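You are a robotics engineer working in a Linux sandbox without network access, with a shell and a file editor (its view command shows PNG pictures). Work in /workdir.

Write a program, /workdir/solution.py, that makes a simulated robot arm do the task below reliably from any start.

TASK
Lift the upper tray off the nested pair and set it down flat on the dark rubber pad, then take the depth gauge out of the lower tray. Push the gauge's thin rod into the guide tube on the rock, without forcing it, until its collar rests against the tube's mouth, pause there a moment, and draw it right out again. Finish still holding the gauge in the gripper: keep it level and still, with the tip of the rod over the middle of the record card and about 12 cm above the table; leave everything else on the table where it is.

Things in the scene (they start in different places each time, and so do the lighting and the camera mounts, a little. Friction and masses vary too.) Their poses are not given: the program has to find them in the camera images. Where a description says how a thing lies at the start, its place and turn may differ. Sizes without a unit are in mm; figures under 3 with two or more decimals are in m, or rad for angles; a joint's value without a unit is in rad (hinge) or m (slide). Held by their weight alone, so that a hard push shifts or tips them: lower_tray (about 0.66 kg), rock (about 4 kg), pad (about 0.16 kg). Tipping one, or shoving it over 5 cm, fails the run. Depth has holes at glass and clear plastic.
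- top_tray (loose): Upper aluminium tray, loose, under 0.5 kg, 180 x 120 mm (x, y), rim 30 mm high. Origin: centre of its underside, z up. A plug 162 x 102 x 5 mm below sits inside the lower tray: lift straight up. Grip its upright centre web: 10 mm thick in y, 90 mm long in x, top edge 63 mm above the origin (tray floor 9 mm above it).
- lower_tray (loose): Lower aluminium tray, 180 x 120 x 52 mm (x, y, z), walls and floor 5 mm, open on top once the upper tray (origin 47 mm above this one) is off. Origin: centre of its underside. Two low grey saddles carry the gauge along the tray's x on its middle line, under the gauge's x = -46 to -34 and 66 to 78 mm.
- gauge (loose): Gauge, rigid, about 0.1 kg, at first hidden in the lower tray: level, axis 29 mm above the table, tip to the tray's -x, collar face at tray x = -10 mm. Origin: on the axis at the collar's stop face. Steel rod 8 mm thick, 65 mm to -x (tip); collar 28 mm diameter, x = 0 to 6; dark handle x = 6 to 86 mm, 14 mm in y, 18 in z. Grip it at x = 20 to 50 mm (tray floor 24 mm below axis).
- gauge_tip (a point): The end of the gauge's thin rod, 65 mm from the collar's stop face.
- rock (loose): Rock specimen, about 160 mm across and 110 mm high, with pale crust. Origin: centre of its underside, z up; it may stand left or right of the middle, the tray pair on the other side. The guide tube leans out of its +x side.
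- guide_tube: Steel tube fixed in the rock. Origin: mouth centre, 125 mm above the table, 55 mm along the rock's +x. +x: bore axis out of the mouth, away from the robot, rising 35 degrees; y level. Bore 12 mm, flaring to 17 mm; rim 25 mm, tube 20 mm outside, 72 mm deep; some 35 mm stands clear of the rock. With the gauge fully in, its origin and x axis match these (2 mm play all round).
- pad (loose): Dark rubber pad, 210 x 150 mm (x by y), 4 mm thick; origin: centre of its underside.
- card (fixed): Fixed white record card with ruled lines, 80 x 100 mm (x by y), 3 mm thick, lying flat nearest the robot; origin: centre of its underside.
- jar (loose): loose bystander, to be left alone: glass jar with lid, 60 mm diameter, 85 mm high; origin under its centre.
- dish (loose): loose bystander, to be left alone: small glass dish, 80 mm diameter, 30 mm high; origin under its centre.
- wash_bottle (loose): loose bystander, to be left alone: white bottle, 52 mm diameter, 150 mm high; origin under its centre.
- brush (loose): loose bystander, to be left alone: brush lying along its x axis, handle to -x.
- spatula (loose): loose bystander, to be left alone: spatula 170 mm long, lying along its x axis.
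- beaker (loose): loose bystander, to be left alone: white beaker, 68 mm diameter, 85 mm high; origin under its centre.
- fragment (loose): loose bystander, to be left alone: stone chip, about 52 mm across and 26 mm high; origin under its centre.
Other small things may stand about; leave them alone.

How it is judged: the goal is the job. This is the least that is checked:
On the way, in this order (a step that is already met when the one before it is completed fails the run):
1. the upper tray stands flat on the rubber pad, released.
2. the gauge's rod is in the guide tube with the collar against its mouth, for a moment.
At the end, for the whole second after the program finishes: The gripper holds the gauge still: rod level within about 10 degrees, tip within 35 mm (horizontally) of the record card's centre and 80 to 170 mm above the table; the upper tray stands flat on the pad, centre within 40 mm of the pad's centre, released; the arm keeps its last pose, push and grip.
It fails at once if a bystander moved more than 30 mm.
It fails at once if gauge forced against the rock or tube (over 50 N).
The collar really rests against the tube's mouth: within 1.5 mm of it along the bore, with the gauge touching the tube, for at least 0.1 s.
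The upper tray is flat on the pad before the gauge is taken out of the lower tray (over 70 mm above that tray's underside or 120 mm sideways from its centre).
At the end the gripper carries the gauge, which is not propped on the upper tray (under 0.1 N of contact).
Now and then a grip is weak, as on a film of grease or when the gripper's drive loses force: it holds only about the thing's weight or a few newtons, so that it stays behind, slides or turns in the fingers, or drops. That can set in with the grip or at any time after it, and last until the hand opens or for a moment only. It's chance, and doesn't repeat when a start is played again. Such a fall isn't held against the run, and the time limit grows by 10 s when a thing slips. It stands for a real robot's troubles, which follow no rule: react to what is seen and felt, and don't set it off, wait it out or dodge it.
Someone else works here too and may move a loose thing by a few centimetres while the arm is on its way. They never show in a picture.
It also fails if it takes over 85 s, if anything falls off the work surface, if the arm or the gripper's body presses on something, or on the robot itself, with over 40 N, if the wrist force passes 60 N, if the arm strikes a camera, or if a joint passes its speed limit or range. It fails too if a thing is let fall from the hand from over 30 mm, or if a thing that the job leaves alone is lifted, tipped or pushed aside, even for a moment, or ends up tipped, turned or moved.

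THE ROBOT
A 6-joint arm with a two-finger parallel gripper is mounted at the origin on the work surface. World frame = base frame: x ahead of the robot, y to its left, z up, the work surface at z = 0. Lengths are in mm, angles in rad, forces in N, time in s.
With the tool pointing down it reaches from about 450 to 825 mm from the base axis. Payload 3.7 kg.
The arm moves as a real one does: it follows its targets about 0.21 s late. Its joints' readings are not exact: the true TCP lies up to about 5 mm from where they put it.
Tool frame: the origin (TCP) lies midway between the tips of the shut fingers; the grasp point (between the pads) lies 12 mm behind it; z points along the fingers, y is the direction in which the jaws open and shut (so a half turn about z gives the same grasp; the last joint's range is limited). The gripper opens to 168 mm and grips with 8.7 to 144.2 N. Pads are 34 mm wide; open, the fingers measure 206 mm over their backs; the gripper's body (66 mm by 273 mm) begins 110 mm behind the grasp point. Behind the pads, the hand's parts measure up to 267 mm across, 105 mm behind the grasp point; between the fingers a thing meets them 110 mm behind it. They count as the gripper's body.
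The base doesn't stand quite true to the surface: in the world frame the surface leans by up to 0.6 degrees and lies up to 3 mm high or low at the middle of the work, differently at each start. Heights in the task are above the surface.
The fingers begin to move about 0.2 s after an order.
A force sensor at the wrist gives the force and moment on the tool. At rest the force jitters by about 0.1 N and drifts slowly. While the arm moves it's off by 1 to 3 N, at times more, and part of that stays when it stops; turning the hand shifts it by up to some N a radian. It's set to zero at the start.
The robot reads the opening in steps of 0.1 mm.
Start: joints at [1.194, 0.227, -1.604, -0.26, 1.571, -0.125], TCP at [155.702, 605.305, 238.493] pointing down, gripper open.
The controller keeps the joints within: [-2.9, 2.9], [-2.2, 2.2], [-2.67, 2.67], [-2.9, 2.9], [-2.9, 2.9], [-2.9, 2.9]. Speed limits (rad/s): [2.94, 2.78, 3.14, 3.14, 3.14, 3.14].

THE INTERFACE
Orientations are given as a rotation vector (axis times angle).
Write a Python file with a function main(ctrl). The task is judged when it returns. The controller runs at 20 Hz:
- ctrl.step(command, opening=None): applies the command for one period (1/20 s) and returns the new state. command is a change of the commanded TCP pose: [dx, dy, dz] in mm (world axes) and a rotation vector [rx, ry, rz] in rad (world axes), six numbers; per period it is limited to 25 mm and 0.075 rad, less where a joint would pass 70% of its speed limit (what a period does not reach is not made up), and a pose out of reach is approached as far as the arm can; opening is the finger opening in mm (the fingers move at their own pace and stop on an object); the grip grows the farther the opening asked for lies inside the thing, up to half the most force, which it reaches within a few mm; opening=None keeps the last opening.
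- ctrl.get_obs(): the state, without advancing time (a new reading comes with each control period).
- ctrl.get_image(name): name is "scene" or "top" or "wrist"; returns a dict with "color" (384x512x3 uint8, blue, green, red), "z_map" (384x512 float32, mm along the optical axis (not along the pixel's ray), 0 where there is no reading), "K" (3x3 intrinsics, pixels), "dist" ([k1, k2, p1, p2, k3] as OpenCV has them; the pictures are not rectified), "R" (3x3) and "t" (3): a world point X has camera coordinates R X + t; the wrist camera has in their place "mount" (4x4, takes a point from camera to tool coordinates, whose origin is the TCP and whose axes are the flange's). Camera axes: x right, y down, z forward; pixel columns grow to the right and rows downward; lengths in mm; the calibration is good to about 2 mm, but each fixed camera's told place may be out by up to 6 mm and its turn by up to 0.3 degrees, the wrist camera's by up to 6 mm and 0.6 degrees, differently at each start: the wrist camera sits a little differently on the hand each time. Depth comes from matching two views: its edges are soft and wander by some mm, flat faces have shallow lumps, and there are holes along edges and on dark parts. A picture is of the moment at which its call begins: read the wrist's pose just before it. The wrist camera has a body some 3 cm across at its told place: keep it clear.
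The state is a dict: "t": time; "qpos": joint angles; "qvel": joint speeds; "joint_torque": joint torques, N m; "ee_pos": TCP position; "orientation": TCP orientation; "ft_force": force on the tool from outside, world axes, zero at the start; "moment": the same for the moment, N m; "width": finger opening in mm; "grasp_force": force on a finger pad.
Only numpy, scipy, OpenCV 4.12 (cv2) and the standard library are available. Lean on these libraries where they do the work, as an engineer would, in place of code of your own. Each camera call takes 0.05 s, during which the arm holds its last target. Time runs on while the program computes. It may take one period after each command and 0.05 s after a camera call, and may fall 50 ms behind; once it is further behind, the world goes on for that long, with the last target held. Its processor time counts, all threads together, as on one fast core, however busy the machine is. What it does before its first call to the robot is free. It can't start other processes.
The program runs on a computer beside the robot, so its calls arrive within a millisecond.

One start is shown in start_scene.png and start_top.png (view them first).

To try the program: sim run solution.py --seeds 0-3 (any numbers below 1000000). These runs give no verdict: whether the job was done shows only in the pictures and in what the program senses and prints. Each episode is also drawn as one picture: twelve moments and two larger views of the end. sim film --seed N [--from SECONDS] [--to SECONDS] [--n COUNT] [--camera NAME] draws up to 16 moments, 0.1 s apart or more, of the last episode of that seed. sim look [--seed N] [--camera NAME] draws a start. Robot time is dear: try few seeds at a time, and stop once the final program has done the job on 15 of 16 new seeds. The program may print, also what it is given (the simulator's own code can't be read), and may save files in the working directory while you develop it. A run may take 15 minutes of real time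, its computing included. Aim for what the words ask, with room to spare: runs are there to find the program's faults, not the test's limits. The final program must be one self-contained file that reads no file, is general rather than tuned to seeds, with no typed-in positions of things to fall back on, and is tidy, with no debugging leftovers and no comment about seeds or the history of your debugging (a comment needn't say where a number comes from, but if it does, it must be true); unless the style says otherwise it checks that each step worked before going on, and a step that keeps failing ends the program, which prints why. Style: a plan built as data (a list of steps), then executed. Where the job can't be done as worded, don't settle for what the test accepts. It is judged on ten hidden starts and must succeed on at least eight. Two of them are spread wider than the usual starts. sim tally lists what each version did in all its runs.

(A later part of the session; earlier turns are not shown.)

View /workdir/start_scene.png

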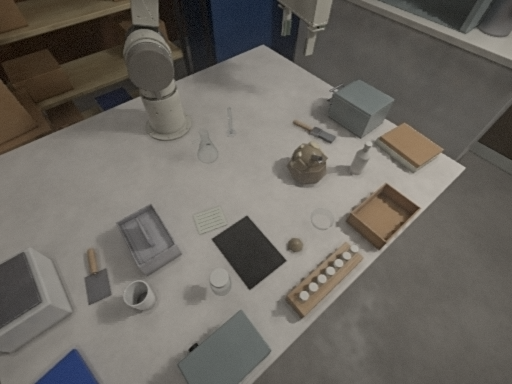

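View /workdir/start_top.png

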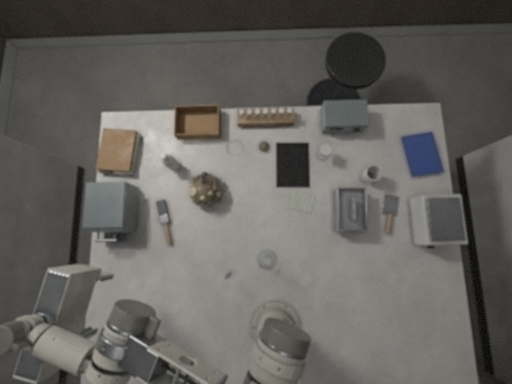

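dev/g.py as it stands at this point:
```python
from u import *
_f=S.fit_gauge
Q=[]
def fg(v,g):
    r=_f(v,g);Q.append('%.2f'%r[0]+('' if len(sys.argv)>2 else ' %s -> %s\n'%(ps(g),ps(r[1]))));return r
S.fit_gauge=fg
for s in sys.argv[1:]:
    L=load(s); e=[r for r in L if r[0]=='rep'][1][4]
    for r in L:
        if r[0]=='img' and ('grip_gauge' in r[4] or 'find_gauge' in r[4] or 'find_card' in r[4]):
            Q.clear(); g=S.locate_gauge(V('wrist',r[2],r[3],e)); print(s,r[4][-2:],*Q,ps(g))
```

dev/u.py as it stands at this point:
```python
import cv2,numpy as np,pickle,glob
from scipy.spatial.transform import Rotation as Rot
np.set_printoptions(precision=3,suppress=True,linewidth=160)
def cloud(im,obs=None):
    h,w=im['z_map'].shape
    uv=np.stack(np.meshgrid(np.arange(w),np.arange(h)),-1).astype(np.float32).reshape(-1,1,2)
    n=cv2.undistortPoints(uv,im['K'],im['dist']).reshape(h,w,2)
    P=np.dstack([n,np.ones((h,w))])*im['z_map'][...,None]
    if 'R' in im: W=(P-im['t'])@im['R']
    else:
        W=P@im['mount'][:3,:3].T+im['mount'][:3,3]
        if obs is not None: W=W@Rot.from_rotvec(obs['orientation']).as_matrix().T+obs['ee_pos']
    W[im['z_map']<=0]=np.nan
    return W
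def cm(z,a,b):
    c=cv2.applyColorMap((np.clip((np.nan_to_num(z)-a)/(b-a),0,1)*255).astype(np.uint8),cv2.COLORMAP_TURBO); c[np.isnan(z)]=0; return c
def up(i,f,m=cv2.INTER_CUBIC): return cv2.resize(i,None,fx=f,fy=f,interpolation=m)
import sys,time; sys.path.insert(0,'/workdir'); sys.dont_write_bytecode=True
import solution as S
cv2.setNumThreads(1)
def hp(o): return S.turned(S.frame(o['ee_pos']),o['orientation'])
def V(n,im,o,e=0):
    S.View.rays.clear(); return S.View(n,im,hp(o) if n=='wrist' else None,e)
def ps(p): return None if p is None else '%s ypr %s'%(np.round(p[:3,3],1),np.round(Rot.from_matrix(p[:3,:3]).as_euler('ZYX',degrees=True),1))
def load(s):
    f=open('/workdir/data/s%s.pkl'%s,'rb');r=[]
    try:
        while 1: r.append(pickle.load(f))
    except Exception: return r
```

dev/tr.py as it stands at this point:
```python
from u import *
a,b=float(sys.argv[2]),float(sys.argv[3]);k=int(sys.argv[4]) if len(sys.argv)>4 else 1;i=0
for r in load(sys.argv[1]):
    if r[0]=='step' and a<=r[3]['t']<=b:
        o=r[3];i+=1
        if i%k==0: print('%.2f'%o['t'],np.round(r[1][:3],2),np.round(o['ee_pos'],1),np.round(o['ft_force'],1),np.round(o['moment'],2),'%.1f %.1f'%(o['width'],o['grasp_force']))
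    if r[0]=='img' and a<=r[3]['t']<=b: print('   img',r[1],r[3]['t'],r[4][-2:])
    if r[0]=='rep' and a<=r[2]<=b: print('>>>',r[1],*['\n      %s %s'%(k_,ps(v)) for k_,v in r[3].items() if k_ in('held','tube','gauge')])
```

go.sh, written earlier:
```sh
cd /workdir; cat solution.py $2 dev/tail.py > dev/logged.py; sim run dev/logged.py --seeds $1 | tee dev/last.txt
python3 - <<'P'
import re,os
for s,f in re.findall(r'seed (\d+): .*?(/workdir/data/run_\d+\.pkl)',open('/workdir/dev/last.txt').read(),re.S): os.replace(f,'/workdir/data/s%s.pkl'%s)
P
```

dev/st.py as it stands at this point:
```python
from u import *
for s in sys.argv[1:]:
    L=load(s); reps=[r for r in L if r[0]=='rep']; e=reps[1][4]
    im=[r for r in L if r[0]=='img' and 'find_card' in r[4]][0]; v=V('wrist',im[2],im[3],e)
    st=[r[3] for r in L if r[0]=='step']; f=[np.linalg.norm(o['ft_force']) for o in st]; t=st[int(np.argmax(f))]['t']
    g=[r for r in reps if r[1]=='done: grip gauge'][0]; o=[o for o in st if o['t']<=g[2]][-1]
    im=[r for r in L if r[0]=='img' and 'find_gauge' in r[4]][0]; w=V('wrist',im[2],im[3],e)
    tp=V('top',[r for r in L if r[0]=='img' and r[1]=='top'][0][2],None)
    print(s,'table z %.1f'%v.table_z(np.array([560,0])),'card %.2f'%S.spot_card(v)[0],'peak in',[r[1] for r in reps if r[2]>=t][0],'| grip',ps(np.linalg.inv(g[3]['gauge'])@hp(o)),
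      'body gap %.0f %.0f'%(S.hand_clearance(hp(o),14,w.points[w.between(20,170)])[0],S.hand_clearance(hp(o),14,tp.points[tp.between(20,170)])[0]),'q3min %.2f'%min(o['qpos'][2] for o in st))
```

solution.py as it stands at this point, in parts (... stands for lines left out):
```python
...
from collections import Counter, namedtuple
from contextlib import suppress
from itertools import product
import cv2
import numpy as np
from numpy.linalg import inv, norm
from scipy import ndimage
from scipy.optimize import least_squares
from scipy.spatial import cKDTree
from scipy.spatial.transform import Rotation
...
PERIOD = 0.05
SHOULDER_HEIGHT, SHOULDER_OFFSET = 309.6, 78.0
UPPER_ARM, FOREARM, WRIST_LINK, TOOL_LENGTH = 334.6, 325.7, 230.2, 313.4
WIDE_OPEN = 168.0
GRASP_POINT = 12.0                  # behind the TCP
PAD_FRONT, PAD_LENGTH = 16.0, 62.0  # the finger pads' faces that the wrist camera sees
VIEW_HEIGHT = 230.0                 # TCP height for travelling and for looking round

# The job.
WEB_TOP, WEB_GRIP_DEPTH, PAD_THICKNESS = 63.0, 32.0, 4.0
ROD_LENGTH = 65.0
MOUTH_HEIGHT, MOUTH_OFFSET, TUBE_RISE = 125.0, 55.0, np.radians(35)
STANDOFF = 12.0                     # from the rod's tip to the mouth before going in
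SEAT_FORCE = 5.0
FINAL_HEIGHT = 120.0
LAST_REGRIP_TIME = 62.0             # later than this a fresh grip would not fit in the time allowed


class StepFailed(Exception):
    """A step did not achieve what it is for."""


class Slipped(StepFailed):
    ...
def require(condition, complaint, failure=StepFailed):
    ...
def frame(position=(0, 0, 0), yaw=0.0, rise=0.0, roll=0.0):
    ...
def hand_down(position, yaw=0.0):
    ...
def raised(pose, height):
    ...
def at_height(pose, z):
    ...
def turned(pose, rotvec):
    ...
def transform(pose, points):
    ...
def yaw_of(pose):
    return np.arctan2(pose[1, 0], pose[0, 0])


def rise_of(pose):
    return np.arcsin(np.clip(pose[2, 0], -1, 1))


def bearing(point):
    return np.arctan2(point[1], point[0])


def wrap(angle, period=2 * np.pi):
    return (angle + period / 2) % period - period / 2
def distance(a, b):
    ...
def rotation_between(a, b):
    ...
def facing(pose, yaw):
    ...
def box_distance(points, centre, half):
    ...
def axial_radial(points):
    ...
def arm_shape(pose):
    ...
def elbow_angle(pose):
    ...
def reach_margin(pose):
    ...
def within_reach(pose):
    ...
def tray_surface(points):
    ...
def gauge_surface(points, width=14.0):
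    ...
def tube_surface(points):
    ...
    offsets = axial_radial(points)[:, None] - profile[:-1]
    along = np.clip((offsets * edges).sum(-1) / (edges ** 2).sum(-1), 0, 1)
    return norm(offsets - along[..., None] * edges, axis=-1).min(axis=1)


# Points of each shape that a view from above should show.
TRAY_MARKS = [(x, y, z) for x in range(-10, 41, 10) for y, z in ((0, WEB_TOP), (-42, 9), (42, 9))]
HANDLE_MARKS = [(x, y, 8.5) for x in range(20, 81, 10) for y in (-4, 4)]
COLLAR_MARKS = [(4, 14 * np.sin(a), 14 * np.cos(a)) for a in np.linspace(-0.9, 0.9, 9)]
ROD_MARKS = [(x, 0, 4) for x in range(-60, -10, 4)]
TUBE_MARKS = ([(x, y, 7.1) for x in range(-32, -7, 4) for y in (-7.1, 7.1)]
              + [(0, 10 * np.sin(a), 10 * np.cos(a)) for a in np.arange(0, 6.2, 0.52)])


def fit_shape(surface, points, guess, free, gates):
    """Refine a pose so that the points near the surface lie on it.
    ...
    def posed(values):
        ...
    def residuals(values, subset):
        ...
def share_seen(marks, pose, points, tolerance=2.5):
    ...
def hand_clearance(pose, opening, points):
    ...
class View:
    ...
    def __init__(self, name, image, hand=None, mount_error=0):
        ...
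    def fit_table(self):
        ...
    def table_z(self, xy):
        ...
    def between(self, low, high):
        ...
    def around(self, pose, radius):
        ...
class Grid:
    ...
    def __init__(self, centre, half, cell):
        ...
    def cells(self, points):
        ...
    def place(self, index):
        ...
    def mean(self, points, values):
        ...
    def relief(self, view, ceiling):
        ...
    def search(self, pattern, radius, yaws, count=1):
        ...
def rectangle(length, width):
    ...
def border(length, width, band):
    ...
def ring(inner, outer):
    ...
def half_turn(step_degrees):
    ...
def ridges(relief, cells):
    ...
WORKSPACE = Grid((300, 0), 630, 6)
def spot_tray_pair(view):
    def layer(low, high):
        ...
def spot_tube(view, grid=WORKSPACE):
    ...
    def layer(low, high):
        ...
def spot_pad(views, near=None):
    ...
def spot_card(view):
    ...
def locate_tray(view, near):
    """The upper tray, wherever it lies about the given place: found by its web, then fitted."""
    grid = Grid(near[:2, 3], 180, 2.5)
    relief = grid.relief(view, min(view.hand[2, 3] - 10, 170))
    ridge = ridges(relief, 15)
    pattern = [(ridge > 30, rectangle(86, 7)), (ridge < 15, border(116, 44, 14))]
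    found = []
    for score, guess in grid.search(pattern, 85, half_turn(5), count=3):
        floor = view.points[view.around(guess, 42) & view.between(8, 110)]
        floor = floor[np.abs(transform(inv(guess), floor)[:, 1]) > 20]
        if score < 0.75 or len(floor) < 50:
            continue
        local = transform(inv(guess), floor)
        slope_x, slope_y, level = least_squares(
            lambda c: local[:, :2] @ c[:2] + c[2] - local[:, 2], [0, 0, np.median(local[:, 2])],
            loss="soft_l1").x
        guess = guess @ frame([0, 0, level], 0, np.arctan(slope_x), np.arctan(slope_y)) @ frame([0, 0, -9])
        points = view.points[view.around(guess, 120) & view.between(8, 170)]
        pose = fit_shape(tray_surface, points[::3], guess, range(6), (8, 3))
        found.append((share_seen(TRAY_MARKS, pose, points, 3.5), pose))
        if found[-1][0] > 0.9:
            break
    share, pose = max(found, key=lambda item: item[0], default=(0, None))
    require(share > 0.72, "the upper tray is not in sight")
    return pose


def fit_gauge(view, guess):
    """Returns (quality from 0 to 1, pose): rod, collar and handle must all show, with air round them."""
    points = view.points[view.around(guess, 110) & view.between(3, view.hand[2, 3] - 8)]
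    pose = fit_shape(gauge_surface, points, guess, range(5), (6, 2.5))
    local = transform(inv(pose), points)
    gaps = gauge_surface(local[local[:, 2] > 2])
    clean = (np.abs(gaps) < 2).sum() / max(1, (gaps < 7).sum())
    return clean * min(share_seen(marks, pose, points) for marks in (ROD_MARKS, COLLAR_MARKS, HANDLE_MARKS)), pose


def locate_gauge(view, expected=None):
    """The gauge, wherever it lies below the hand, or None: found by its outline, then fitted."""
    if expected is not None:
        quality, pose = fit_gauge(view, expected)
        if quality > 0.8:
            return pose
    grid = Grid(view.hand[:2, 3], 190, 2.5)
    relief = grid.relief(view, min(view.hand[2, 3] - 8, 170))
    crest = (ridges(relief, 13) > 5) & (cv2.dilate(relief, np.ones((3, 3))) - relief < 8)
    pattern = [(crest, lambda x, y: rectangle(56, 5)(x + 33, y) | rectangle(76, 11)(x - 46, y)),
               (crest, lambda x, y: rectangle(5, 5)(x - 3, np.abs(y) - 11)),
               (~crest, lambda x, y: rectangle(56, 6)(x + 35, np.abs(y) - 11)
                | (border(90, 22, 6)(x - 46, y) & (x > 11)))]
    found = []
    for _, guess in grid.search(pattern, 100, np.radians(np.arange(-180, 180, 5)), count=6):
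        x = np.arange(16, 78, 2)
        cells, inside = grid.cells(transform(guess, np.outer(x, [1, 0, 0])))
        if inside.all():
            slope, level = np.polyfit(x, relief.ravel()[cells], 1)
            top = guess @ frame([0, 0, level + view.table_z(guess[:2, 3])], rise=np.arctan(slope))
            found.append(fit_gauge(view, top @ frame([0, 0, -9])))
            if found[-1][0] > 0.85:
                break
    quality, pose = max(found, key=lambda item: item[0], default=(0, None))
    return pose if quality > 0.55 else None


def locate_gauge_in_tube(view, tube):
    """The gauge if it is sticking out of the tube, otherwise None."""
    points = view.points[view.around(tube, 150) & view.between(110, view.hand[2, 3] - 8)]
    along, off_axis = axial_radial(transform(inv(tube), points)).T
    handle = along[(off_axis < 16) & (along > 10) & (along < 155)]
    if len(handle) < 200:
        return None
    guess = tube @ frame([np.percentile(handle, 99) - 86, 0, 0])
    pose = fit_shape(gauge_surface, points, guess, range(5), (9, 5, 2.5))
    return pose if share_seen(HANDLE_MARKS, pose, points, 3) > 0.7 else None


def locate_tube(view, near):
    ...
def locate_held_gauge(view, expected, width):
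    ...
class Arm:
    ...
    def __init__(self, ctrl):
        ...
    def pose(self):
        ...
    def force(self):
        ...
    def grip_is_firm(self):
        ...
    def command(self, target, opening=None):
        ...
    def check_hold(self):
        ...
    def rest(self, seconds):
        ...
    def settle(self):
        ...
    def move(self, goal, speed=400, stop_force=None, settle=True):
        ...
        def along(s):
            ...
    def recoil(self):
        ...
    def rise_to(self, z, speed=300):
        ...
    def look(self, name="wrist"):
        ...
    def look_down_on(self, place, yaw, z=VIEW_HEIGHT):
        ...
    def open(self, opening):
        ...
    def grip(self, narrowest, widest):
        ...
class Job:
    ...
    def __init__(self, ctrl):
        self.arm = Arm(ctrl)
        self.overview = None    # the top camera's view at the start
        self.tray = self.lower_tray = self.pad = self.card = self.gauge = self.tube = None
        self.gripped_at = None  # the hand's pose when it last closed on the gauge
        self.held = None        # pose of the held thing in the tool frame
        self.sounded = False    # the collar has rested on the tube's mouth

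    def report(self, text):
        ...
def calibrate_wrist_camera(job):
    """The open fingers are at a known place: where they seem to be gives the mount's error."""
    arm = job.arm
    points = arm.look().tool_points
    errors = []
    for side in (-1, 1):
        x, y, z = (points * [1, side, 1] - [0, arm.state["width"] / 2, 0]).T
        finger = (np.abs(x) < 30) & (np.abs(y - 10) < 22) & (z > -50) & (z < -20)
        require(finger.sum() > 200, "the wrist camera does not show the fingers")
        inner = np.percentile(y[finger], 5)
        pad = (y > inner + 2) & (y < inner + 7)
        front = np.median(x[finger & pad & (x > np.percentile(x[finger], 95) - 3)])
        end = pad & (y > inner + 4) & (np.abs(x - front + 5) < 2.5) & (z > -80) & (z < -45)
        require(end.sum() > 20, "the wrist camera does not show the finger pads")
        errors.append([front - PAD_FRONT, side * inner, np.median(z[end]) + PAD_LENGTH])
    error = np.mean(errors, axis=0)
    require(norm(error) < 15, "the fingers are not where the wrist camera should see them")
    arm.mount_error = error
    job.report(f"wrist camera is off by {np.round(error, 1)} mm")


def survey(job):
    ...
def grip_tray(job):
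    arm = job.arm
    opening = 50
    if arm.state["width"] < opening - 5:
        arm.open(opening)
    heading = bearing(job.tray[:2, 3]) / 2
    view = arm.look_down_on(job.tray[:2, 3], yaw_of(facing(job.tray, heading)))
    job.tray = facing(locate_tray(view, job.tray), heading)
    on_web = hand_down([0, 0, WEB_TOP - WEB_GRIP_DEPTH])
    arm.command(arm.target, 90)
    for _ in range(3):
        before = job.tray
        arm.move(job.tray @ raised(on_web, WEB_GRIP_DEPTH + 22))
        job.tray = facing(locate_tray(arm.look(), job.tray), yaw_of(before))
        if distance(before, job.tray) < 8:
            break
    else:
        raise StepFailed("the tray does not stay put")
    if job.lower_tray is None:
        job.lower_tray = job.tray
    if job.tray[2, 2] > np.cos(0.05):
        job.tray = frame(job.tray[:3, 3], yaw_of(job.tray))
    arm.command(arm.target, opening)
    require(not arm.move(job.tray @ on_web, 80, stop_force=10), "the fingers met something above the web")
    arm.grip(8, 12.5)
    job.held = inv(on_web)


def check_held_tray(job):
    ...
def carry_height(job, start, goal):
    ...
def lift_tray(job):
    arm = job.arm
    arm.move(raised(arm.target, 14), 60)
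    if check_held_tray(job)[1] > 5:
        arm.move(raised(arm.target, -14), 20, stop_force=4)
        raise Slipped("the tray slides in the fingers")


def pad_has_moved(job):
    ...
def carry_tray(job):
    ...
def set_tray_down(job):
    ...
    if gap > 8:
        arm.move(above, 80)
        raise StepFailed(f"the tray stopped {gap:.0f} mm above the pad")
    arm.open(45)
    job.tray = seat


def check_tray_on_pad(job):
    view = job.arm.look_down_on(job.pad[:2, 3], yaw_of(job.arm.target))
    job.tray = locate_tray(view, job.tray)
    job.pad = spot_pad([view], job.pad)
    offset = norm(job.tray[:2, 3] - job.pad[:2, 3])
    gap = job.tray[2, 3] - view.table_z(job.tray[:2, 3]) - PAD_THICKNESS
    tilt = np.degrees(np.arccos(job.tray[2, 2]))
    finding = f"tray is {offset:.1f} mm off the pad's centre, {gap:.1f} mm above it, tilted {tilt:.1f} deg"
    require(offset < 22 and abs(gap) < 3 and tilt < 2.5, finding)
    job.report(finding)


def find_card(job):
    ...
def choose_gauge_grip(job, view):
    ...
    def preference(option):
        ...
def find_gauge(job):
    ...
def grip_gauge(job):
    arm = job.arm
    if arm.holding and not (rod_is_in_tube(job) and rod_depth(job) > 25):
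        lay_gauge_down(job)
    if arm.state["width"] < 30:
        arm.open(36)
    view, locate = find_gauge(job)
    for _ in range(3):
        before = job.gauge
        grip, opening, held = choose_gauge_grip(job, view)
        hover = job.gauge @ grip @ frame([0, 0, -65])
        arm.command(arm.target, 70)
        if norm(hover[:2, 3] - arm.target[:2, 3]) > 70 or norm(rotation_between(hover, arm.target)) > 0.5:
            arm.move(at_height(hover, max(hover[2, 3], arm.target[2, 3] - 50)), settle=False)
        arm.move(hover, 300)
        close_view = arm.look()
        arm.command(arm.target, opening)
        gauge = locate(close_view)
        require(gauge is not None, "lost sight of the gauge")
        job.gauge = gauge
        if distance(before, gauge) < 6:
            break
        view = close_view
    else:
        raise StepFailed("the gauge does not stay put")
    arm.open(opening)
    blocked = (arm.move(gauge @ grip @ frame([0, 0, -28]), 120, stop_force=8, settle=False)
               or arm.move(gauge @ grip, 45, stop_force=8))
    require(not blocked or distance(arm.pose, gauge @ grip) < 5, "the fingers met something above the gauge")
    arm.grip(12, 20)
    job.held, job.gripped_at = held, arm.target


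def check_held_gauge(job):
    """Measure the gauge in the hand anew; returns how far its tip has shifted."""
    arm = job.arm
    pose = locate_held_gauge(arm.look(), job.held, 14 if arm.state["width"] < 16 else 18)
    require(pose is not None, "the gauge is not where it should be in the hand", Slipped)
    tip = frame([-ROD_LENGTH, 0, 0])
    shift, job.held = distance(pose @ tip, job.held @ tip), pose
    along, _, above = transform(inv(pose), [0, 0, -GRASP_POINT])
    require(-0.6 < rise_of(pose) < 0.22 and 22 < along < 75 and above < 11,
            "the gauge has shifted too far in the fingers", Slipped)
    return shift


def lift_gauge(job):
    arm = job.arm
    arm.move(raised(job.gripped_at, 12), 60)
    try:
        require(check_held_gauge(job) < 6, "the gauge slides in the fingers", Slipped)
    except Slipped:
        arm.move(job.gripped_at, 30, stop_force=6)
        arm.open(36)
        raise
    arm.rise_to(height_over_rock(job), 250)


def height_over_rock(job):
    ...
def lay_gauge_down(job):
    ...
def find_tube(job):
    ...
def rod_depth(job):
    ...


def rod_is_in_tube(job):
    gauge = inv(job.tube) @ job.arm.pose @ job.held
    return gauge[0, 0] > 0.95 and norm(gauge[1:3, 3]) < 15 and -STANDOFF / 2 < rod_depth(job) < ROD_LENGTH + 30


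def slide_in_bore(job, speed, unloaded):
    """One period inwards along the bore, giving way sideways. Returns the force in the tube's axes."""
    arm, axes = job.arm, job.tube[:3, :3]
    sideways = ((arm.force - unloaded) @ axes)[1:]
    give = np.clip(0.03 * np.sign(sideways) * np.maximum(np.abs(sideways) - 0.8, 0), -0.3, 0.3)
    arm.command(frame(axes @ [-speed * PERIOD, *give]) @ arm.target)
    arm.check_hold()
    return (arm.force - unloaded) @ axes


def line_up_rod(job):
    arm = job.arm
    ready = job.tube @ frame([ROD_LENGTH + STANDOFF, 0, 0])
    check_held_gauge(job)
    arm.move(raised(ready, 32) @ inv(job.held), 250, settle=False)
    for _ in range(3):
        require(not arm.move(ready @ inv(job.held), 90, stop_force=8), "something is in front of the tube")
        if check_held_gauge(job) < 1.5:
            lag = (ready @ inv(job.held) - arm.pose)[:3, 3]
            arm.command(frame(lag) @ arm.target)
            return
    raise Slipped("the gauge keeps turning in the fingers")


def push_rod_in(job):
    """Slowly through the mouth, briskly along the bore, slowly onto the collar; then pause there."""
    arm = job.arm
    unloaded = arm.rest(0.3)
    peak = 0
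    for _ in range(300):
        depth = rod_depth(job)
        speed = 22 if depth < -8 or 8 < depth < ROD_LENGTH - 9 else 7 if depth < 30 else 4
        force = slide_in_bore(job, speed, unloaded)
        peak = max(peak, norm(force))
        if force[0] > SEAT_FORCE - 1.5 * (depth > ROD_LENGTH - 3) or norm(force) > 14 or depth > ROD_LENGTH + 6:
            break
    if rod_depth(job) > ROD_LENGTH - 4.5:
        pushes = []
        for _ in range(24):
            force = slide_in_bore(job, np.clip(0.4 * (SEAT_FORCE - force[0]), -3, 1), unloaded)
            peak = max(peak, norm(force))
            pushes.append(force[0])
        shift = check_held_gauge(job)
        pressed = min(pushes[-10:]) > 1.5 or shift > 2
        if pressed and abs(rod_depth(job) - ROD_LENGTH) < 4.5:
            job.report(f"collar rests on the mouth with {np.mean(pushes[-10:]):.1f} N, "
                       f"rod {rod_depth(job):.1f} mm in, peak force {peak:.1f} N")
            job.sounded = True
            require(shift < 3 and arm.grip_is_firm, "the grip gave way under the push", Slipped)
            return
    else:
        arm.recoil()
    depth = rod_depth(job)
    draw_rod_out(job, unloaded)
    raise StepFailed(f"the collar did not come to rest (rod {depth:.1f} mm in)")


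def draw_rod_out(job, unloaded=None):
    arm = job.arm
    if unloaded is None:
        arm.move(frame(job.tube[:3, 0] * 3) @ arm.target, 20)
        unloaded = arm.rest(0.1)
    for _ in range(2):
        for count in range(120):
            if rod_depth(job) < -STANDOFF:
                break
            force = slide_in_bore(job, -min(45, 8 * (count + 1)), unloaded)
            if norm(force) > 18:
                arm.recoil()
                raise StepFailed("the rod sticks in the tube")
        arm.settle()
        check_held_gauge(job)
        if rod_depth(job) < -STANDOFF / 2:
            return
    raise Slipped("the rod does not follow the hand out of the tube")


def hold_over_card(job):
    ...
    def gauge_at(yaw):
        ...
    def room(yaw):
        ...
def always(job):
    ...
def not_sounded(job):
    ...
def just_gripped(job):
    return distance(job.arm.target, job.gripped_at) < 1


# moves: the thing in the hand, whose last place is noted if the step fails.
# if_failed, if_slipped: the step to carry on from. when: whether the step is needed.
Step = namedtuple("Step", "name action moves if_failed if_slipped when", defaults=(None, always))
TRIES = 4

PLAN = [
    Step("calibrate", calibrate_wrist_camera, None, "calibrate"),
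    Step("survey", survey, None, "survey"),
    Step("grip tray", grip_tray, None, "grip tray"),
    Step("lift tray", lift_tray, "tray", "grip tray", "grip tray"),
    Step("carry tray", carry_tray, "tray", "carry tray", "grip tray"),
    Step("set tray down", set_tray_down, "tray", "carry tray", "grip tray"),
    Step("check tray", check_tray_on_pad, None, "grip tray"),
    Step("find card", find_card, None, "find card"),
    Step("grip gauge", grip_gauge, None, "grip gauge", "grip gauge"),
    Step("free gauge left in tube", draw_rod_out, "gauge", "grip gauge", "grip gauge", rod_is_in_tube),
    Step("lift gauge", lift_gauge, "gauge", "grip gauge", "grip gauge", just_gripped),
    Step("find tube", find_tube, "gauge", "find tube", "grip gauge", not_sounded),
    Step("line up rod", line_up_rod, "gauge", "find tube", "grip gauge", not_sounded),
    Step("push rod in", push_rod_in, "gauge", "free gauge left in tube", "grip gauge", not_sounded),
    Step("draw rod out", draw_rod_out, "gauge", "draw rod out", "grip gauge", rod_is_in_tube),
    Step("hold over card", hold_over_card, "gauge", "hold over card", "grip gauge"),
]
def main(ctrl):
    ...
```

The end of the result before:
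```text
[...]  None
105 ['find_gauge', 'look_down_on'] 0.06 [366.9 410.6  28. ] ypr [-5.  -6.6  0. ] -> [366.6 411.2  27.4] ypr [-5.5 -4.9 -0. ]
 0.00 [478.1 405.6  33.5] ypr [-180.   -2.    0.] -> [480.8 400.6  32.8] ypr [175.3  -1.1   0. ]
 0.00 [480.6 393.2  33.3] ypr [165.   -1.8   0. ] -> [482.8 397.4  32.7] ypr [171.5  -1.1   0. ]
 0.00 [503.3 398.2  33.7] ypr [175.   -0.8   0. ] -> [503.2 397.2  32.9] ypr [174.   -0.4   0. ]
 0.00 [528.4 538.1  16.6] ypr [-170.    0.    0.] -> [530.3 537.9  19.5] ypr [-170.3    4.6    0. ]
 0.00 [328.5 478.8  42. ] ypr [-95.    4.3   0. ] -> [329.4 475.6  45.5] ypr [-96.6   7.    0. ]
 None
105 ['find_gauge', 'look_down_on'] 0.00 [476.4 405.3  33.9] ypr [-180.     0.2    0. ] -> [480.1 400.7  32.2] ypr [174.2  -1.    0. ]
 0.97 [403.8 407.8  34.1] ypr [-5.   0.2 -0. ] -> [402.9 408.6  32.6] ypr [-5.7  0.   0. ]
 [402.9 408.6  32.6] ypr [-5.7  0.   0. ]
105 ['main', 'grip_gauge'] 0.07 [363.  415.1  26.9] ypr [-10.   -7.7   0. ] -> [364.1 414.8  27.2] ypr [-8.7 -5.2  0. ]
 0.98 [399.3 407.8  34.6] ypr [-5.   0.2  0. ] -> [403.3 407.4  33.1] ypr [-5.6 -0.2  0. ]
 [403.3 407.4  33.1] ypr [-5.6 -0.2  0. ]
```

```bash
cd /workdir; python3 - <<'E'
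s=open('solution.py').read()
def rep(a,b):
    global s
    assert s.count(a)==1,(s.count(a),a); s=s.replace(a,b)
def block(a,b,new):
    global s
    i=s.index(a); j=s.index(b,i); s=s[:i]+new+s[j:]
rep("def locate_gauge(view, expected=None):",'''def slide_onto_gauge(view, line):
    """Where along a line on the table, and which way round, the heights best follow the gauge's top."""
    keep = view.around(line, 200) & view.between(-5, min(view.hand[2, 3] - 8, 170))
    x, y, z = transform(inv(line), view.points[keep]).T
    strip = np.abs(y) < 9
    skyline = np.zeros(201)
    np.maximum.at(skyline, np.round(x[strip] / 2).astype(int) + 100, z[strip])
    stations = np.r_[-30:-2, 1:3, 5:41]
    top = np.select([stations < 0, stations < 3], [4, 14], 9)
    options = list(product((1, -1), range(-55, 56)))
    axes = np.array([skyline[100 + shift + sense * stations] - top for sense, shift in options]).T
    slopes, levels = np.polyfit(2 * stations, axes, 1)
    misfit = np.abs(axes - np.outer(2 * stations, slopes) - levels).mean(axis=0)
    best = np.where(levels > view.table_z(line[:2, 3]) + 8, misfit, np.inf).argmin()
    sense, shift = options[best]
    return line @ frame([2 * shift, 0, levels[best] - 1], np.arccos(sense), np.arctan(slopes[best]))


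def locate_gauge(view, expected):''')
block("    if expected is not None:\n","    grid = Grid(view.hand[:2, 3], 190",'''    quality, pose = fit_gauge(view, expected)
    if quality > 0.8:
        return pose
''')
block("    found = []\n    for _, guess in grid.search(pattern, 100","    return pose if quality > 0.55",'''    found = [(quality, pose)]
    for _, line in grid.search(pattern, 100, np.radians(np.arange(-180, 180, 5)), count=8):
        found.append(fit_gauge(view, slide_onto_gauge(view, line)))
        if found[-1][0] > 0.85:
            break
    quality, pose = max(found, key=lambda item: item[0])
''')
rep("pose = fit_shape(gauge_surface, points, guess, range(5), (6, 2.5))","pose = fit_shape(gauge_surface, points, guess, range(5), (9, 4))\n    pose = fit_shape(gauge_surface, points, pose, range(6), (2.5,))")
rep("    return clean * min(share_seen(marks, pose, points) for marks in (ROD_MARKS, COLLAR_MARKS, HANDLE_MARKS)), pose","    share = min(share_seen(marks, pose, points) for marks in (ROD_MARKS, COLLAR_MARKS, HANDLE_MARKS))\n    return clean * share, unrolled(pose)")
rep('''range(5), (9, 5, 2.5))
    return pose if''','''range(5), (9, 4))
    pose = fit_shape(gauge_surface, points, pose, range(6), (2.5,))
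    return unrolled(pose) if''')
rep("def bearing(point)","def unrolled(pose):\n    return frame(pose[:3, 3], yaw_of(pose), rise_of(pose))\n\n\ndef bearing(point)")
rep("        job.lower_tray = job.tray\n","        job.lower_tray = job.tray @ frame([0, 0, -NESTED_HEIGHT])\n        job.gauge = job.lower_tray @ frame(GAUGE_IN_TRAY)\n")
rep("ROD_LENGTH = 65.0\n","NESTED_HEIGHT, GAUGE_IN_TRAY = 47.0, (-10.0, 0.0, 29.0)\nROD_LENGTH = 65.0\n")
rep('''    arm = job.arm
    last = job.lower_tray if job.gauge is None else job.gauge
    by_tube = job.gauge is not None and norm''','''    arm, last = job.arm, job.gauge
    by_tube = norm''')
rep("abs(gap) < 3 and","-3 < gap < 4.5 and")
rep("22 < along < 75","17 < along < 75")
rep("if rod_depth(job) > ROD_LENGTH - 4.5:","if rod_depth(job) > ROD_LENGTH - DEPTH_TOLERANCE:")
rep("ROD_LENGTH) < 4.5:","ROD_LENGTH) < DEPTH_TOLERANCE:")
rep("SEAT_FORCE = 5.0\n","SEAT_FORCE = 5.0\nDEPTH_TOLERANCE = 5.0               # between where the collar is felt to stop and where it should\n")
rep("ROD_LENGTH - 9 else","ROD_LENGTH - 10 else")
rep("        if force[0] > SEAT_FORCE - 1.5 * (depth > ROD_LENGTH - 3) or norm(force) > 14 or depth > ROD_LENGTH + 6:",
"        enough = SEAT_FORCE - 2 if depth > ROD_LENGTH - DEPTH_TOLERANCE else SEAT_FORCE\n        if force[0] > enough or norm(force) > 14 or depth > ROD_LENGTH + 6:")
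open('solution.py','w').write(s)
E
cd dev; sed -i 's/r\[3\],e));/r[3],e),np.eye(4));/' g.py; OMP_NUM_THREADS=1 python3 g.py 0 1 3 4 5 10 15 23 100 101 102 103 104 105 106 107 | sed "s/'look_down_on'//;s/'main', //"; python3 - <<'E'
from u import *
for s in (101,):
    p=None
    for r in load(s):
        if r[0]=='step':
            g=round(r[3]['grasp_force']/5)
            if g!=p and r[3]['t']>20: print(r[3]['t'],r[3]['grasp_force'],r[3]['width'])
            p=g
E
```

```text
0 ['find_card', ] 0.00 0.03 0.00 0.00 0.06 0.00 0.36 0.17 0.06 None
0 ['find_gauge', ] 0.00 0.97 [442.1 299.6  34.2] ypr [-27.9   0.1   0. ]
0 ['grip_gauge'] 0.00 0.98 [442.1 298.6  34.3] ypr [-27.9   0.1  -0. ]
1 ['find_card', ] 0.00 0.02 0.10 0.00 0.27 0.00 0.00 0.00 0.00 None
1 ['find_gauge', ] 0.00 0.95 [ 538.  -330.6   30.6] ypr [4.1 0.2 0. ]
1 ['grip_gauge'] 0.00 0.98 [ 538.3 -330.6   30.4] ypr [ 4.4  0.2 -0. ]
3 ['find_card', ] 0.00 0.13 0.00 0.13 0.00 0.00 0.17 0.00 0.00 None
3 ['find_gauge', ] 0.00 0.94 [ 454.  -174.4   24.6] ypr [ 0.4 -0.7  0. ]
3 ['grip_gauge'] 0.00 0.98 [ 454.3 -175.6   25.2] ypr [ 0.1 -0.9 -0. ]
4 ['find_card', ] 0.00 0.02 0.00 0.33 0.35 0.00 0.35 0.00 0.00 None
4 ['find_gauge', ] 0.00 0.93 [429.3 363.1  33. ] ypr [13.8  0.2  0. ]
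4 ['grip_gauge'] 0.00 0.98 [429.9 363.1  33.3] ypr [13.3  0.2  0. ]
4 ['find_gauge', ] 0.00 0.00 0.00 0.00 0.00 0.00 0.03 0.06 0.00 None
4 ['grip_gauge'] 0.00 0.00 0.00 0.00 0.00 0.07 0.15 0.00 0.00 None
5 ['find_card', ] 0.00 0.00 0.00 0.00 0.00 0.10 0.00 0.04 0.00 None
5 ['find_gauge', ] 0.00 0.86 [ 468.1 -374.4   24.8] ypr [-6.4 -0.5  0. ]
5 ['grip_gauge'] 0.00 0.98 [ 467.4 -374.6   25.2] ypr [-6.4 -0.6  0. ]
5 ['find_gauge', ] 0.00 0.93 [644.  -46.   22.3] ypr [-39.9  12.6   0. ]
5 ['grip_gauge'] 0.00 0.98 [643.7 -45.3  23.2] ypr [-40.7  12.6   0. ]
10 ['find_card', ] 0.00 0.00 0.11 0.02 0.00 0.15 0.13 0.00 0.22 None
10 ['find_gauge', ] 0.00 0.95 [593.6 340.6  32. ] ypr [-13.5   0.4   0. ]
10 ['grip_gauge'] 0.00 0.96 [593.5 340.8  32.6] ypr [-14.2  -0.3   0. ]
15 ['find_card', ] 0.00 0.00 0.00 0.00 0.00 0.00 0.00 0.31 0.11 None
15 ['find_gauge', ] 0.00 0.93 [599.3 276.1  28.6] ypr [-34.9   0.4   0. ]
15 ['grip_gauge'] 0.00 0.98 [600.6 274.3  29.9] ypr [-35.    0.5   0. ]
23 ['find_card', ] 0.00 0.03 0.00 0.00 0.00 0.07 0.00 0.00 0.00 None
23 ['find_gauge', ] 0.00 0.93 [551.1 287.4  31.4] ypr [-3.5  0.  -0. ]
23 ['grip_gauge'] 0.00 0.05 0.98 [552.5 288.1  31.6] ypr [-2.6 -0.2 -0. ]
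100 ['find_card', ] 0.00 0.00 0.00 0.00 0.00 0.16 0.17 0.16 0.34 None
100 ['find_gauge', ] 0.00 0.94 [508.8 275.8  29.1] ypr [-38.8   0.3   0. ]
100 ['grip_gauge'] 0.00 0.96 [509.8 276.2  29.3] ypr [-39.3   0.   -0. ]
101 ['find_card', ] 0.00 0.00 0.00 0.00 0.00 0.00 0.00 0.00 0.00 None
101 ['find_gauge', ] 0.00 0.95 [ 520.6 -233.1   27.3] ypr [26.1 -0.6  0. ]
101 ['grip_gauge'] 0.00 0.98 [ 520.6 -232.5   28. ] ypr [26.7 -0.6  0. ]
101 ['find_gauge', ] 0.00 0.00 0.00 0.00 0.00 0.00 0.00 0.00 0.22 None
101 ['grip_gauge'] 0.00 0.00 0.00 0.00 0.00 0.00 0.00 0.00 0.00 None
102 ['find_card', ] 0.00 0.00 0.00 0.00 0.00 0.00 0.00 0.00 0.00 None
102 ['find_gauge', ] 0.00 0.96 [542.2 318.8  28.9] ypr [-3.6 -0.3  0. ]
102 ['grip_gauge'] 0.00 0.68 0.68 0.68 0.68 0.00 0.00 0.00 0.00 [542.7 318.8  29.3] ypr [-3.7 -0.1  0. ]
103 ['find_card', ] 0.00 0.00 0.00 0.00 0.00 0.00 0.00 0.00 0.16 None
103 ['find_gauge', ] 0.00 0.95 [ 402.5 -388.4   25.4] ypr [-5.3 -0.7  0. ]
103 ['grip_gauge'] 0.00 0.00 0.00 0.00 0.07 0.00 0.00 0.00 0.00 None
104 ['find_card', ] 0.00 0.00 0.00 0.00 0.15 0.16 0.11 0.11 0.00 None
104 ['find_gauge', ] 0.00 0.86 [485.5 367.9  31.2] ypr [ 1.2 -0.2  0. ]
104 ['grip_gauge'] 0.00 0.95 [485.1 369.2  31.3] ypr [ 2.2 -0.1  0. ]
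105 ['find_card', ] 0.00 0.00 0.14 0.11 0.00 0.00 0.00 0.11 0.00 None
105 ['find_gauge', ] 0.00 0.95 [402.6 407.7  33.2] ypr [-6.  -0.2  0. ]
105 ['find_gauge', ] 0.00 0.96 [402.8 408.6  32.6] ypr [-5.9 -0.   0. ]
105 ['grip_gauge'] 0.00 0.00 0.20 0.00 0.00 0.00 0.00 0.00 0.00 None
106 ['find_card', ] 0.00 0.00 0.06 0.00 0.00 0.00 0.00 0.10 0.00 None
106 ['find_gauge', ] 0.00 0.93 [ 470.9 -366.4   26.8] ypr [-22.6  -0.7   0. ]
106 ['grip_gauge'] 0.00 0.97 [ 469.6 -367.2   26.9] ypr [-22.6  -0.8  -0. ]
107 ['find_card', ] 0.00 0.11 0.11 0.00 0.11 0.00 0.00 0.00 0.00 None
107 ['find_gauge', ] 0.00 0.92 [440.4 278.5  29. ] ypr [26.  -0.6  0. ]
107 ['grip_gauge'] 0.00 0.98 [439.8 276.8  28.5] ypr [26.3 -0.5  0. ]
24.4667 72.0988655090332 13.724
24.6667 22.910318970680237 13.870000000000001
24.7167 12.581837475299835 14.016
24.7667 11.740899235010147 14.016
41.2667 2.1912439412344042 17.374000000000002
47.6167 71.01471808770498 16.644
```

```bash
cd /workdir; sed -i 's/np.r_\[-30:-2, 1:3, 5:41\]/np.r_[-28:-7, 1:3, 5:35]/; s/range(-60, -10, 4)/range(-48, -12, 3)/; s/for x in range(20, 81, 10) for y in (-4, 4)/for x in range(16, 73, 8) for y in (-4, 4)/' solution.py; cd dev; python3 tr.py 101 47.3 48.3;  cat > g.py <<'E'
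from u import *
for s in sys.argv[1:]:
    L=load(s); e=[r for r in L if r[0]=='rep'][1][4]; out=[]
    for i,r in enumerate(L):
        if r[0]=='img' and ('grip_gauge' in r[4] or 'find_gauge' in r[4] or 'find_card' in r[4] or 'check_tray_on_pad' in r[4]):
            k=[x for x in L[i:] if x[0]=='rep' and x[1]=='done: grip gauge'][0][3]; tr=k['gauge']
            v=V('wrist',r[2],r[3],e); g=S.locate_gauge(v,np.eye(4)) if tr[2,3]<100 else S.locate_gauge_in_tube(v,k['tube'])
            out.append('%s/%.2f'%('-' if g is None else '%.1f'%S.distance(g,tr),S.fit_gauge(v,tr@S.frame([3,2,1]))[0]))
    print(s,*out)
E
OMP_NUM_THREADS=1 python3 g.py 0 1 3 4 5 10 15 23 100 101 102 103 104 105 106 107
```

```text
47.32 [0. 0. 0.] [615.  335.1 128.8] [ 0.6 -0.3  0.3] [0.06 0.59 0.01] 40.0 0.0
47.37 [0. 0. 0.] [615.  335.1 128.7] [ 0.8 -0.2  0.2] [0.06 0.58 0.01] 40.0 0.0
47.42 [0. 0. 0.] [615.  335.1 128.6] [ 0.7 -0.2  0.1] [0.06 0.59 0.01] 40.0 0.0
47.47 [0. 0. 0.] [615.  335.1 128.5] [ 0.7 -0.1  0.1] [0.07 0.58 0.01] 36.6 0.0
47.52 [0. 0. 0.] [614.9 335.1 128.4] [ 0.8 -0.2  0. ] [0.05 0.59 0.01] 30.4 0.0
47.57 [0. 0. 0.] [614.9 335.1 128.3] [ 2.   0.9 -0.7] [0.47 0.34 0.08] 23.1 1.0
47.62 [0. 0. 0.] [614.9 335.5 128.5] [2.1 3.9 2.3] [ 0.89 -0.03  0.13] 16.6 71.0
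47.67 [0. 0. 0.] [614.9 335.6 128.5] [1.5 1.9 1.5] [0.61 0.27 0.06] 16.5 70.7
47.72 [0. 0. 0.] [614.9 335.6 128.5] [1.5 1.8 1.5] [0.6  0.24 0.07] 16.5 70.7
47.77 [0. 0. 0.] [614.9 335.6 128.5] [1.6 1.9 1.5] [0.6  0.25 0.07] 16.5 70.7
47.82 [0. 0. 0.] [614.9 335.6 128.5] [1.5 1.8 1.4] [0.59 0.24 0.07] 16.5 70.7
>>> done: grip gauge 
      gauge [583.1 340.6 124.3] ypr [ -7.2 -27.3   0. ] 
      tube [582.8 341.2 122.1] ypr [ -6.3 -35.   -0. ] 
      held [-32.8   0.   -3.2] ypr [  0.  15. 180.]
47.87 [ 0.05 -0.01  0.04] [614.9 335.6 128.5] [1.5 2.  1.4] [0.59 0.23 0.07] 16.5 70.7
47.92 [ 0.41 -0.05  0.29] [614.9 335.6 128.5] [1.5 1.8 1.4] [0.6  0.24 0.06] 16.5 70.7
47.97 [ 0.76 -0.08  0.54] [614.9 335.6 128.5] [1.6 1.9 1.4] [0.6  0.24 0.07] 16.5 70.7
48.02 [ 0.76 -0.08  0.54] [614.9 335.5 128.5] [2.1 2.7 2.6] [ 0.82 -0.    0.09] 16.5 70.7
48.07 [ 0.41 -0.05  0.29] [615.  335.5 128.4] [1.  3.4 2.1] [1.03 0.36 0.1 ] 16.5 70.6
48.12 [ 0.05 -0.01  0.04] [615.1 335.5 128.4] [-0.8  3.7  1. ] [1.11 0.82 0.09] 16.5 70.5
48.17 [0. 0. 0.] [615.3 335.5 128.4] [-1.3  4.1 -0.1] [1.28 1.01 0.1 ] 16.5 70.5
48.22 [0. 0. 0.] [615.7 335.5 128.5] [-1.1  4.   0. ] [1.31 0.98 0.08] 16.5 70.4
48.27 [0. 0. 0.] [616.  335.5 128.8] [-1.2  3.8 -0.2] [1.22 0.95 0.07] 16.5 70.4
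0 -/0.00 -/0.72 1.5/0.97 0.1/0.98
1 -/0.00 -/0.00 0.3/0.94 0.2/0.97
3 -/0.00 -/0.00 1.6/0.94 0.1/0.98
4 -/0.00 -/0.00 0.8/0.93 0.2/0.98 2.4/0.21 2.6/0.15
5 -/0.00 -/0.00 0.8/0.94 0.1/0.98 1.3/0.93 0.1/0.98
10 -/0.00 -/0.00 0.7/0.95 0.0/0.96
15 -/0.00 -/0.00 2.2/0.93 0.1/0.98
23 -/0.00 -/0.00 1.6/0.95 0.1/0.98
100 -/0.00 -/0.24 1.0/0.88 0.1/0.96
101 -/0.00 -/0.95 1.1/0.93 0.1/0.98 1.2/0.00 0.7/0.08
102 -/0.00 -/0.00 0.8/0.96 0.1/0.90
103 -/0.00 -/0.00 1.4/0.95 0.2/0.98
104 -/0.00 -/0.00 1.0/0.95 0.1/0.97
105 -/0.00 -/0.00 0.9/0.94 1.6/0.96 0.2/0.97
106 -/0.08 -/0.00 1.3/0.87 0.2/0.97
107 -/0.00 -/0.47 1.7/0.92 0.3/0.98
```

```bash
cd /workdir; python3 - <<'E'
s=open('solution.py').read()
def rep(a,b):
    global s
    assert s.count(a)==1,(s.count(a),a); s=s.replace(a,b)
rep('arm.state["width"] < 16 else','arm.state["width"] < 17.2 else')
rep('''    if check_held_tray(job)[1] > 5:''','''    if check_held_tray(job)[1] > 5 or not arm.grip_is_firm:''')
rep("the tray slides in the fingers","the tray is not held fast")
rep('require(check_held_gauge(job) < 6, "the gauge slides in the fingers"','require(check_held_gauge(job) < 7 and arm.grip_is_firm, "the gauge is not held fast"')
rep("    arm.grip(12, 20)\n","    job.unloaded = arm.rest(0.1)\n    arm.grip(12, 20)\n")
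rep("        self.sounded = False ","        self.unloaded = None    # the force reading with nothing touched\n        self.misses = 0         # pushes that did not bring the collar to the mouth\n        self.sounded = False ")
rep("def slide_in_bore(job, speed, unloaded):","def slide_in_bore(job, speed):")
s=s.replace("(arm.force - unloaded) @ axes","(arm.force - job.unloaded) @ axes")
rep("    unloaded = arm.rest(0.3)","    job.unloaded = arm.rest(0.3)")
rep('''    depth = rod_depth(job)
    draw_rod_out(job, unloaded)
    raise StepFailed(f"the collar did not come to rest (rod {depth:.1f} mm in)")''','''    job.misses += 1
    raise StepFailed(f"the collar did not come to rest (rod {rod_depth(job):.1f} mm in)")''')
rep('''def draw_rod_out(job, unloaded=None):
    arm = job.arm
    if unloaded is None:
        arm.move(frame(job.tube[:3, 0] * 3) @ arm.target, 20)
        unloaded = arm.rest(0.1)
''','''def draw_rod_out(job):
    arm = job.arm
''')
s=s.replace(", unloaded)",")")
rep("-min(45, 8 * (count + 1))","-min(45, 3 * (count + 1))")
rep("    ready = job.tube @ frame([ROD_LENGTH + STANDOFF, 0, 0])","    ready = job.tube @ frame([ROD_LENGTH + STANDOFF, *AIM_AFTER_MISSES[job.misses]])")
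rep("SEAT_FORCE = 5.0\n","AIM_AFTER_MISSES = [(0, 0), (0, 3), (0, -3), (3, 0)]  # in the tube's y and z\nSEAT_FORCE = 5.0\n")
open('solution.py','w').write(s)
E
cat > dev/i3.py <<'E'


_ft=find_tube; _b=[(0,-5,5),(0,3.2,-3)]
def _find(job):
    _ft(job)
    if _b: job.tube=job.tube@frame(_b.pop(0),0.04)
_h=hold_over_card; _once=[1]
def _hold(job):
    _h(job)
    if _once and _once.pop(): raise Slipped('INJECTED')
PLAN=[p._replace(action={_ft:_find,_h:_hold}.get(p.action,p.action)) for p in PLAN]
E
(cat dev/inj.py; echo "_inject([('line_up_rod',2,8)])") > dev/i2.py
bash dev/go.sh 6 dev/i3.py | grep -v "data/run";bash dev/go.sh 7,8 dev/i2.py | grep -v "data/run"
```

```text
seed 6: ran (70.74 s, 1.14 s of it while the program computed)
  peaks (forces smoothed over 0.04 s; joint_speed as a share of its limit): {'wrist_N': 48.16, 'joint_speed': 0.38}
  printed:
      0.0 s  wrist camera is off by [-0.8  0.8 -7.7] mm
      0.0 s  done: calibrate
      0.3 s  done: survey
      6.3 s  done: grip tray
      7.1 s  done: lift tray
      9.8 s  done: carry tray
     13.3 s  done: set tray down
     15.5 s  tray is 8.4 mm off the pad's centre, 0.0 mm above it, tilted 0.8 deg
     15.5 s  done: check tray
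     17.5 s  done: find card
     24.1 s  done: grip gauge
     25.9 s  done: lift gauge
     29.8 s  two views of the tube agree to 0.8 mm and 1.5 deg
     29.8 s  done: find tube
     31.9 s  done: line up rod
     33.6 s  FAILED: push rod in: the collar did not come to rest (rod -1.2 mm in)
     34.7 s  done: free gauge left in tube
     37.4 s  two views of the tube agree to 0.6 mm and 2.0 deg
     37.4 s  done: find tube
     39.6 s  done: line up rod
     46.7 s  collar rests on the mouth with 6.7 N, rod 63.1 mm in, peak force 7.3 N
     46.7 s  done: push rod in
     49.5 s  done: draw rod out
     53.1 s  tip is 0.5 mm from the card's centre, 121 mm up, rod 0.2 deg off level
     53.1 s  FAILED: hold over card: INJECTED
     64.8 s  done: grip gauge
     66.6 s  done: lift gauge
     69.4 s  tip is 0.6 mm from the card's centre, 121 mm up, rod 0.2 deg off level
     69.4 s  done: hold over card
seed 6 drawn, picture: /workdir/pics/film_22_6.png
1 run
seed 7: stopped at 49.20 s: the force at the wrist passed 60 N (49.2 s, 5.34 s of it while the program computed)
  peaks (forces smoothed over 0.04 s; joint_speed as a share of its limit): {'wrist_N': 63.21, 'joint_speed': 0.47}
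  printed:
      0.0 s  wrist camera is off by [-1.  -2.3 -4.9] mm
      0.0 s  done: calibrate
      0.3 s  done: survey
      8.6 s  done: grip tray
      9.3 s  done: lift tray
     12.3 s  done: carry tray
     15.7 s  done: set tray down
     17.5 s  tray is 4.3 mm off the pad's centre, 0.0 mm above it, tilted 0.5 deg
     17.5 s  done: check tray
     19.2 s  done: find card
     26.1 s  done: grip gauge
     27.8 s  done: lift gauge
     32.3 s  two views of the tube agree to 0.5 mm and 1.1 deg
     32.3 s  done: find tube
    INJECT ('line_up_rod', 2, 8) 32.4833
     33.2 s  FAILED: line up rod: the fingers have lost their load
     37.7 s  FAILED: grip gauge: the hand has no room at the gauge
seed 8: ran (66.28 s, 4.28 s of it while the program computed)
  peaks (forces smoothed over 0.04 s; joint_speed as a share of its limit): {'wrist_N': 28.25, 'joint_speed': 0.44}; upsets: ['pad was moved 16 mm at 9.1 s']
  printed:
      0.0 s  wrist camera is off by [-2.  -2.8 -5.2] mm
      0.0 s  done: calibrate
      0.3 s  done: survey
      6.7 s  done: grip tray
      7.5 s  done: lift tray
     10.1 s  the pad has moved by 15 mm
     10.9 s  done: carry tray
     14.6 s  done: set tray down
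     16.4 s  tray is 2.3 mm off the pad's centre, -0.0 mm above it, tilted 0.3 deg
     16.4 s  done: check tray
     18.2 s  done: find card
     24.3 s  done: grip gauge
     26.4 s  FAILED: lift gauge: the gauge is not held fast
     33.2 s  done: grip gauge
     35.5 s  FAILED: lift gauge: the gauge is not where it should be in the hand
     42.3 s  done: grip gauge
     44.4 s  FAILED: lift gauge: the gauge is not held fast
     51.2 s  done: grip gauge
     52.9 s  done: lift gauge
     56.6 s  two views of the tube agree to 0.9 mm and 0.3 deg
     56.6 s  done: find tube
    INJECT ('line_up_rod', 2, 8) 56.7833
     57.5 s  FAILED: line up rod: the fingers have lost their load
     59.3 s  FAILED: grip gauge: the hand has no room at the gauge
     61.8 s  FAILED: grip gauge: the hand has no room at the gauge
     63.1 s  FAILED: grip gauge: the hand has no room at the gauge
     64.3 s  FAILED: grip gauge: the hand has no room at the gauge
     64.3 s  giving up: 'grip gauge' failed 4 times
seed 7 drawn, picture: /workdir/pics/film_24_7.png
seed 8 drawn, picture: /workdir/pics/film_24_8.png
2 run
```

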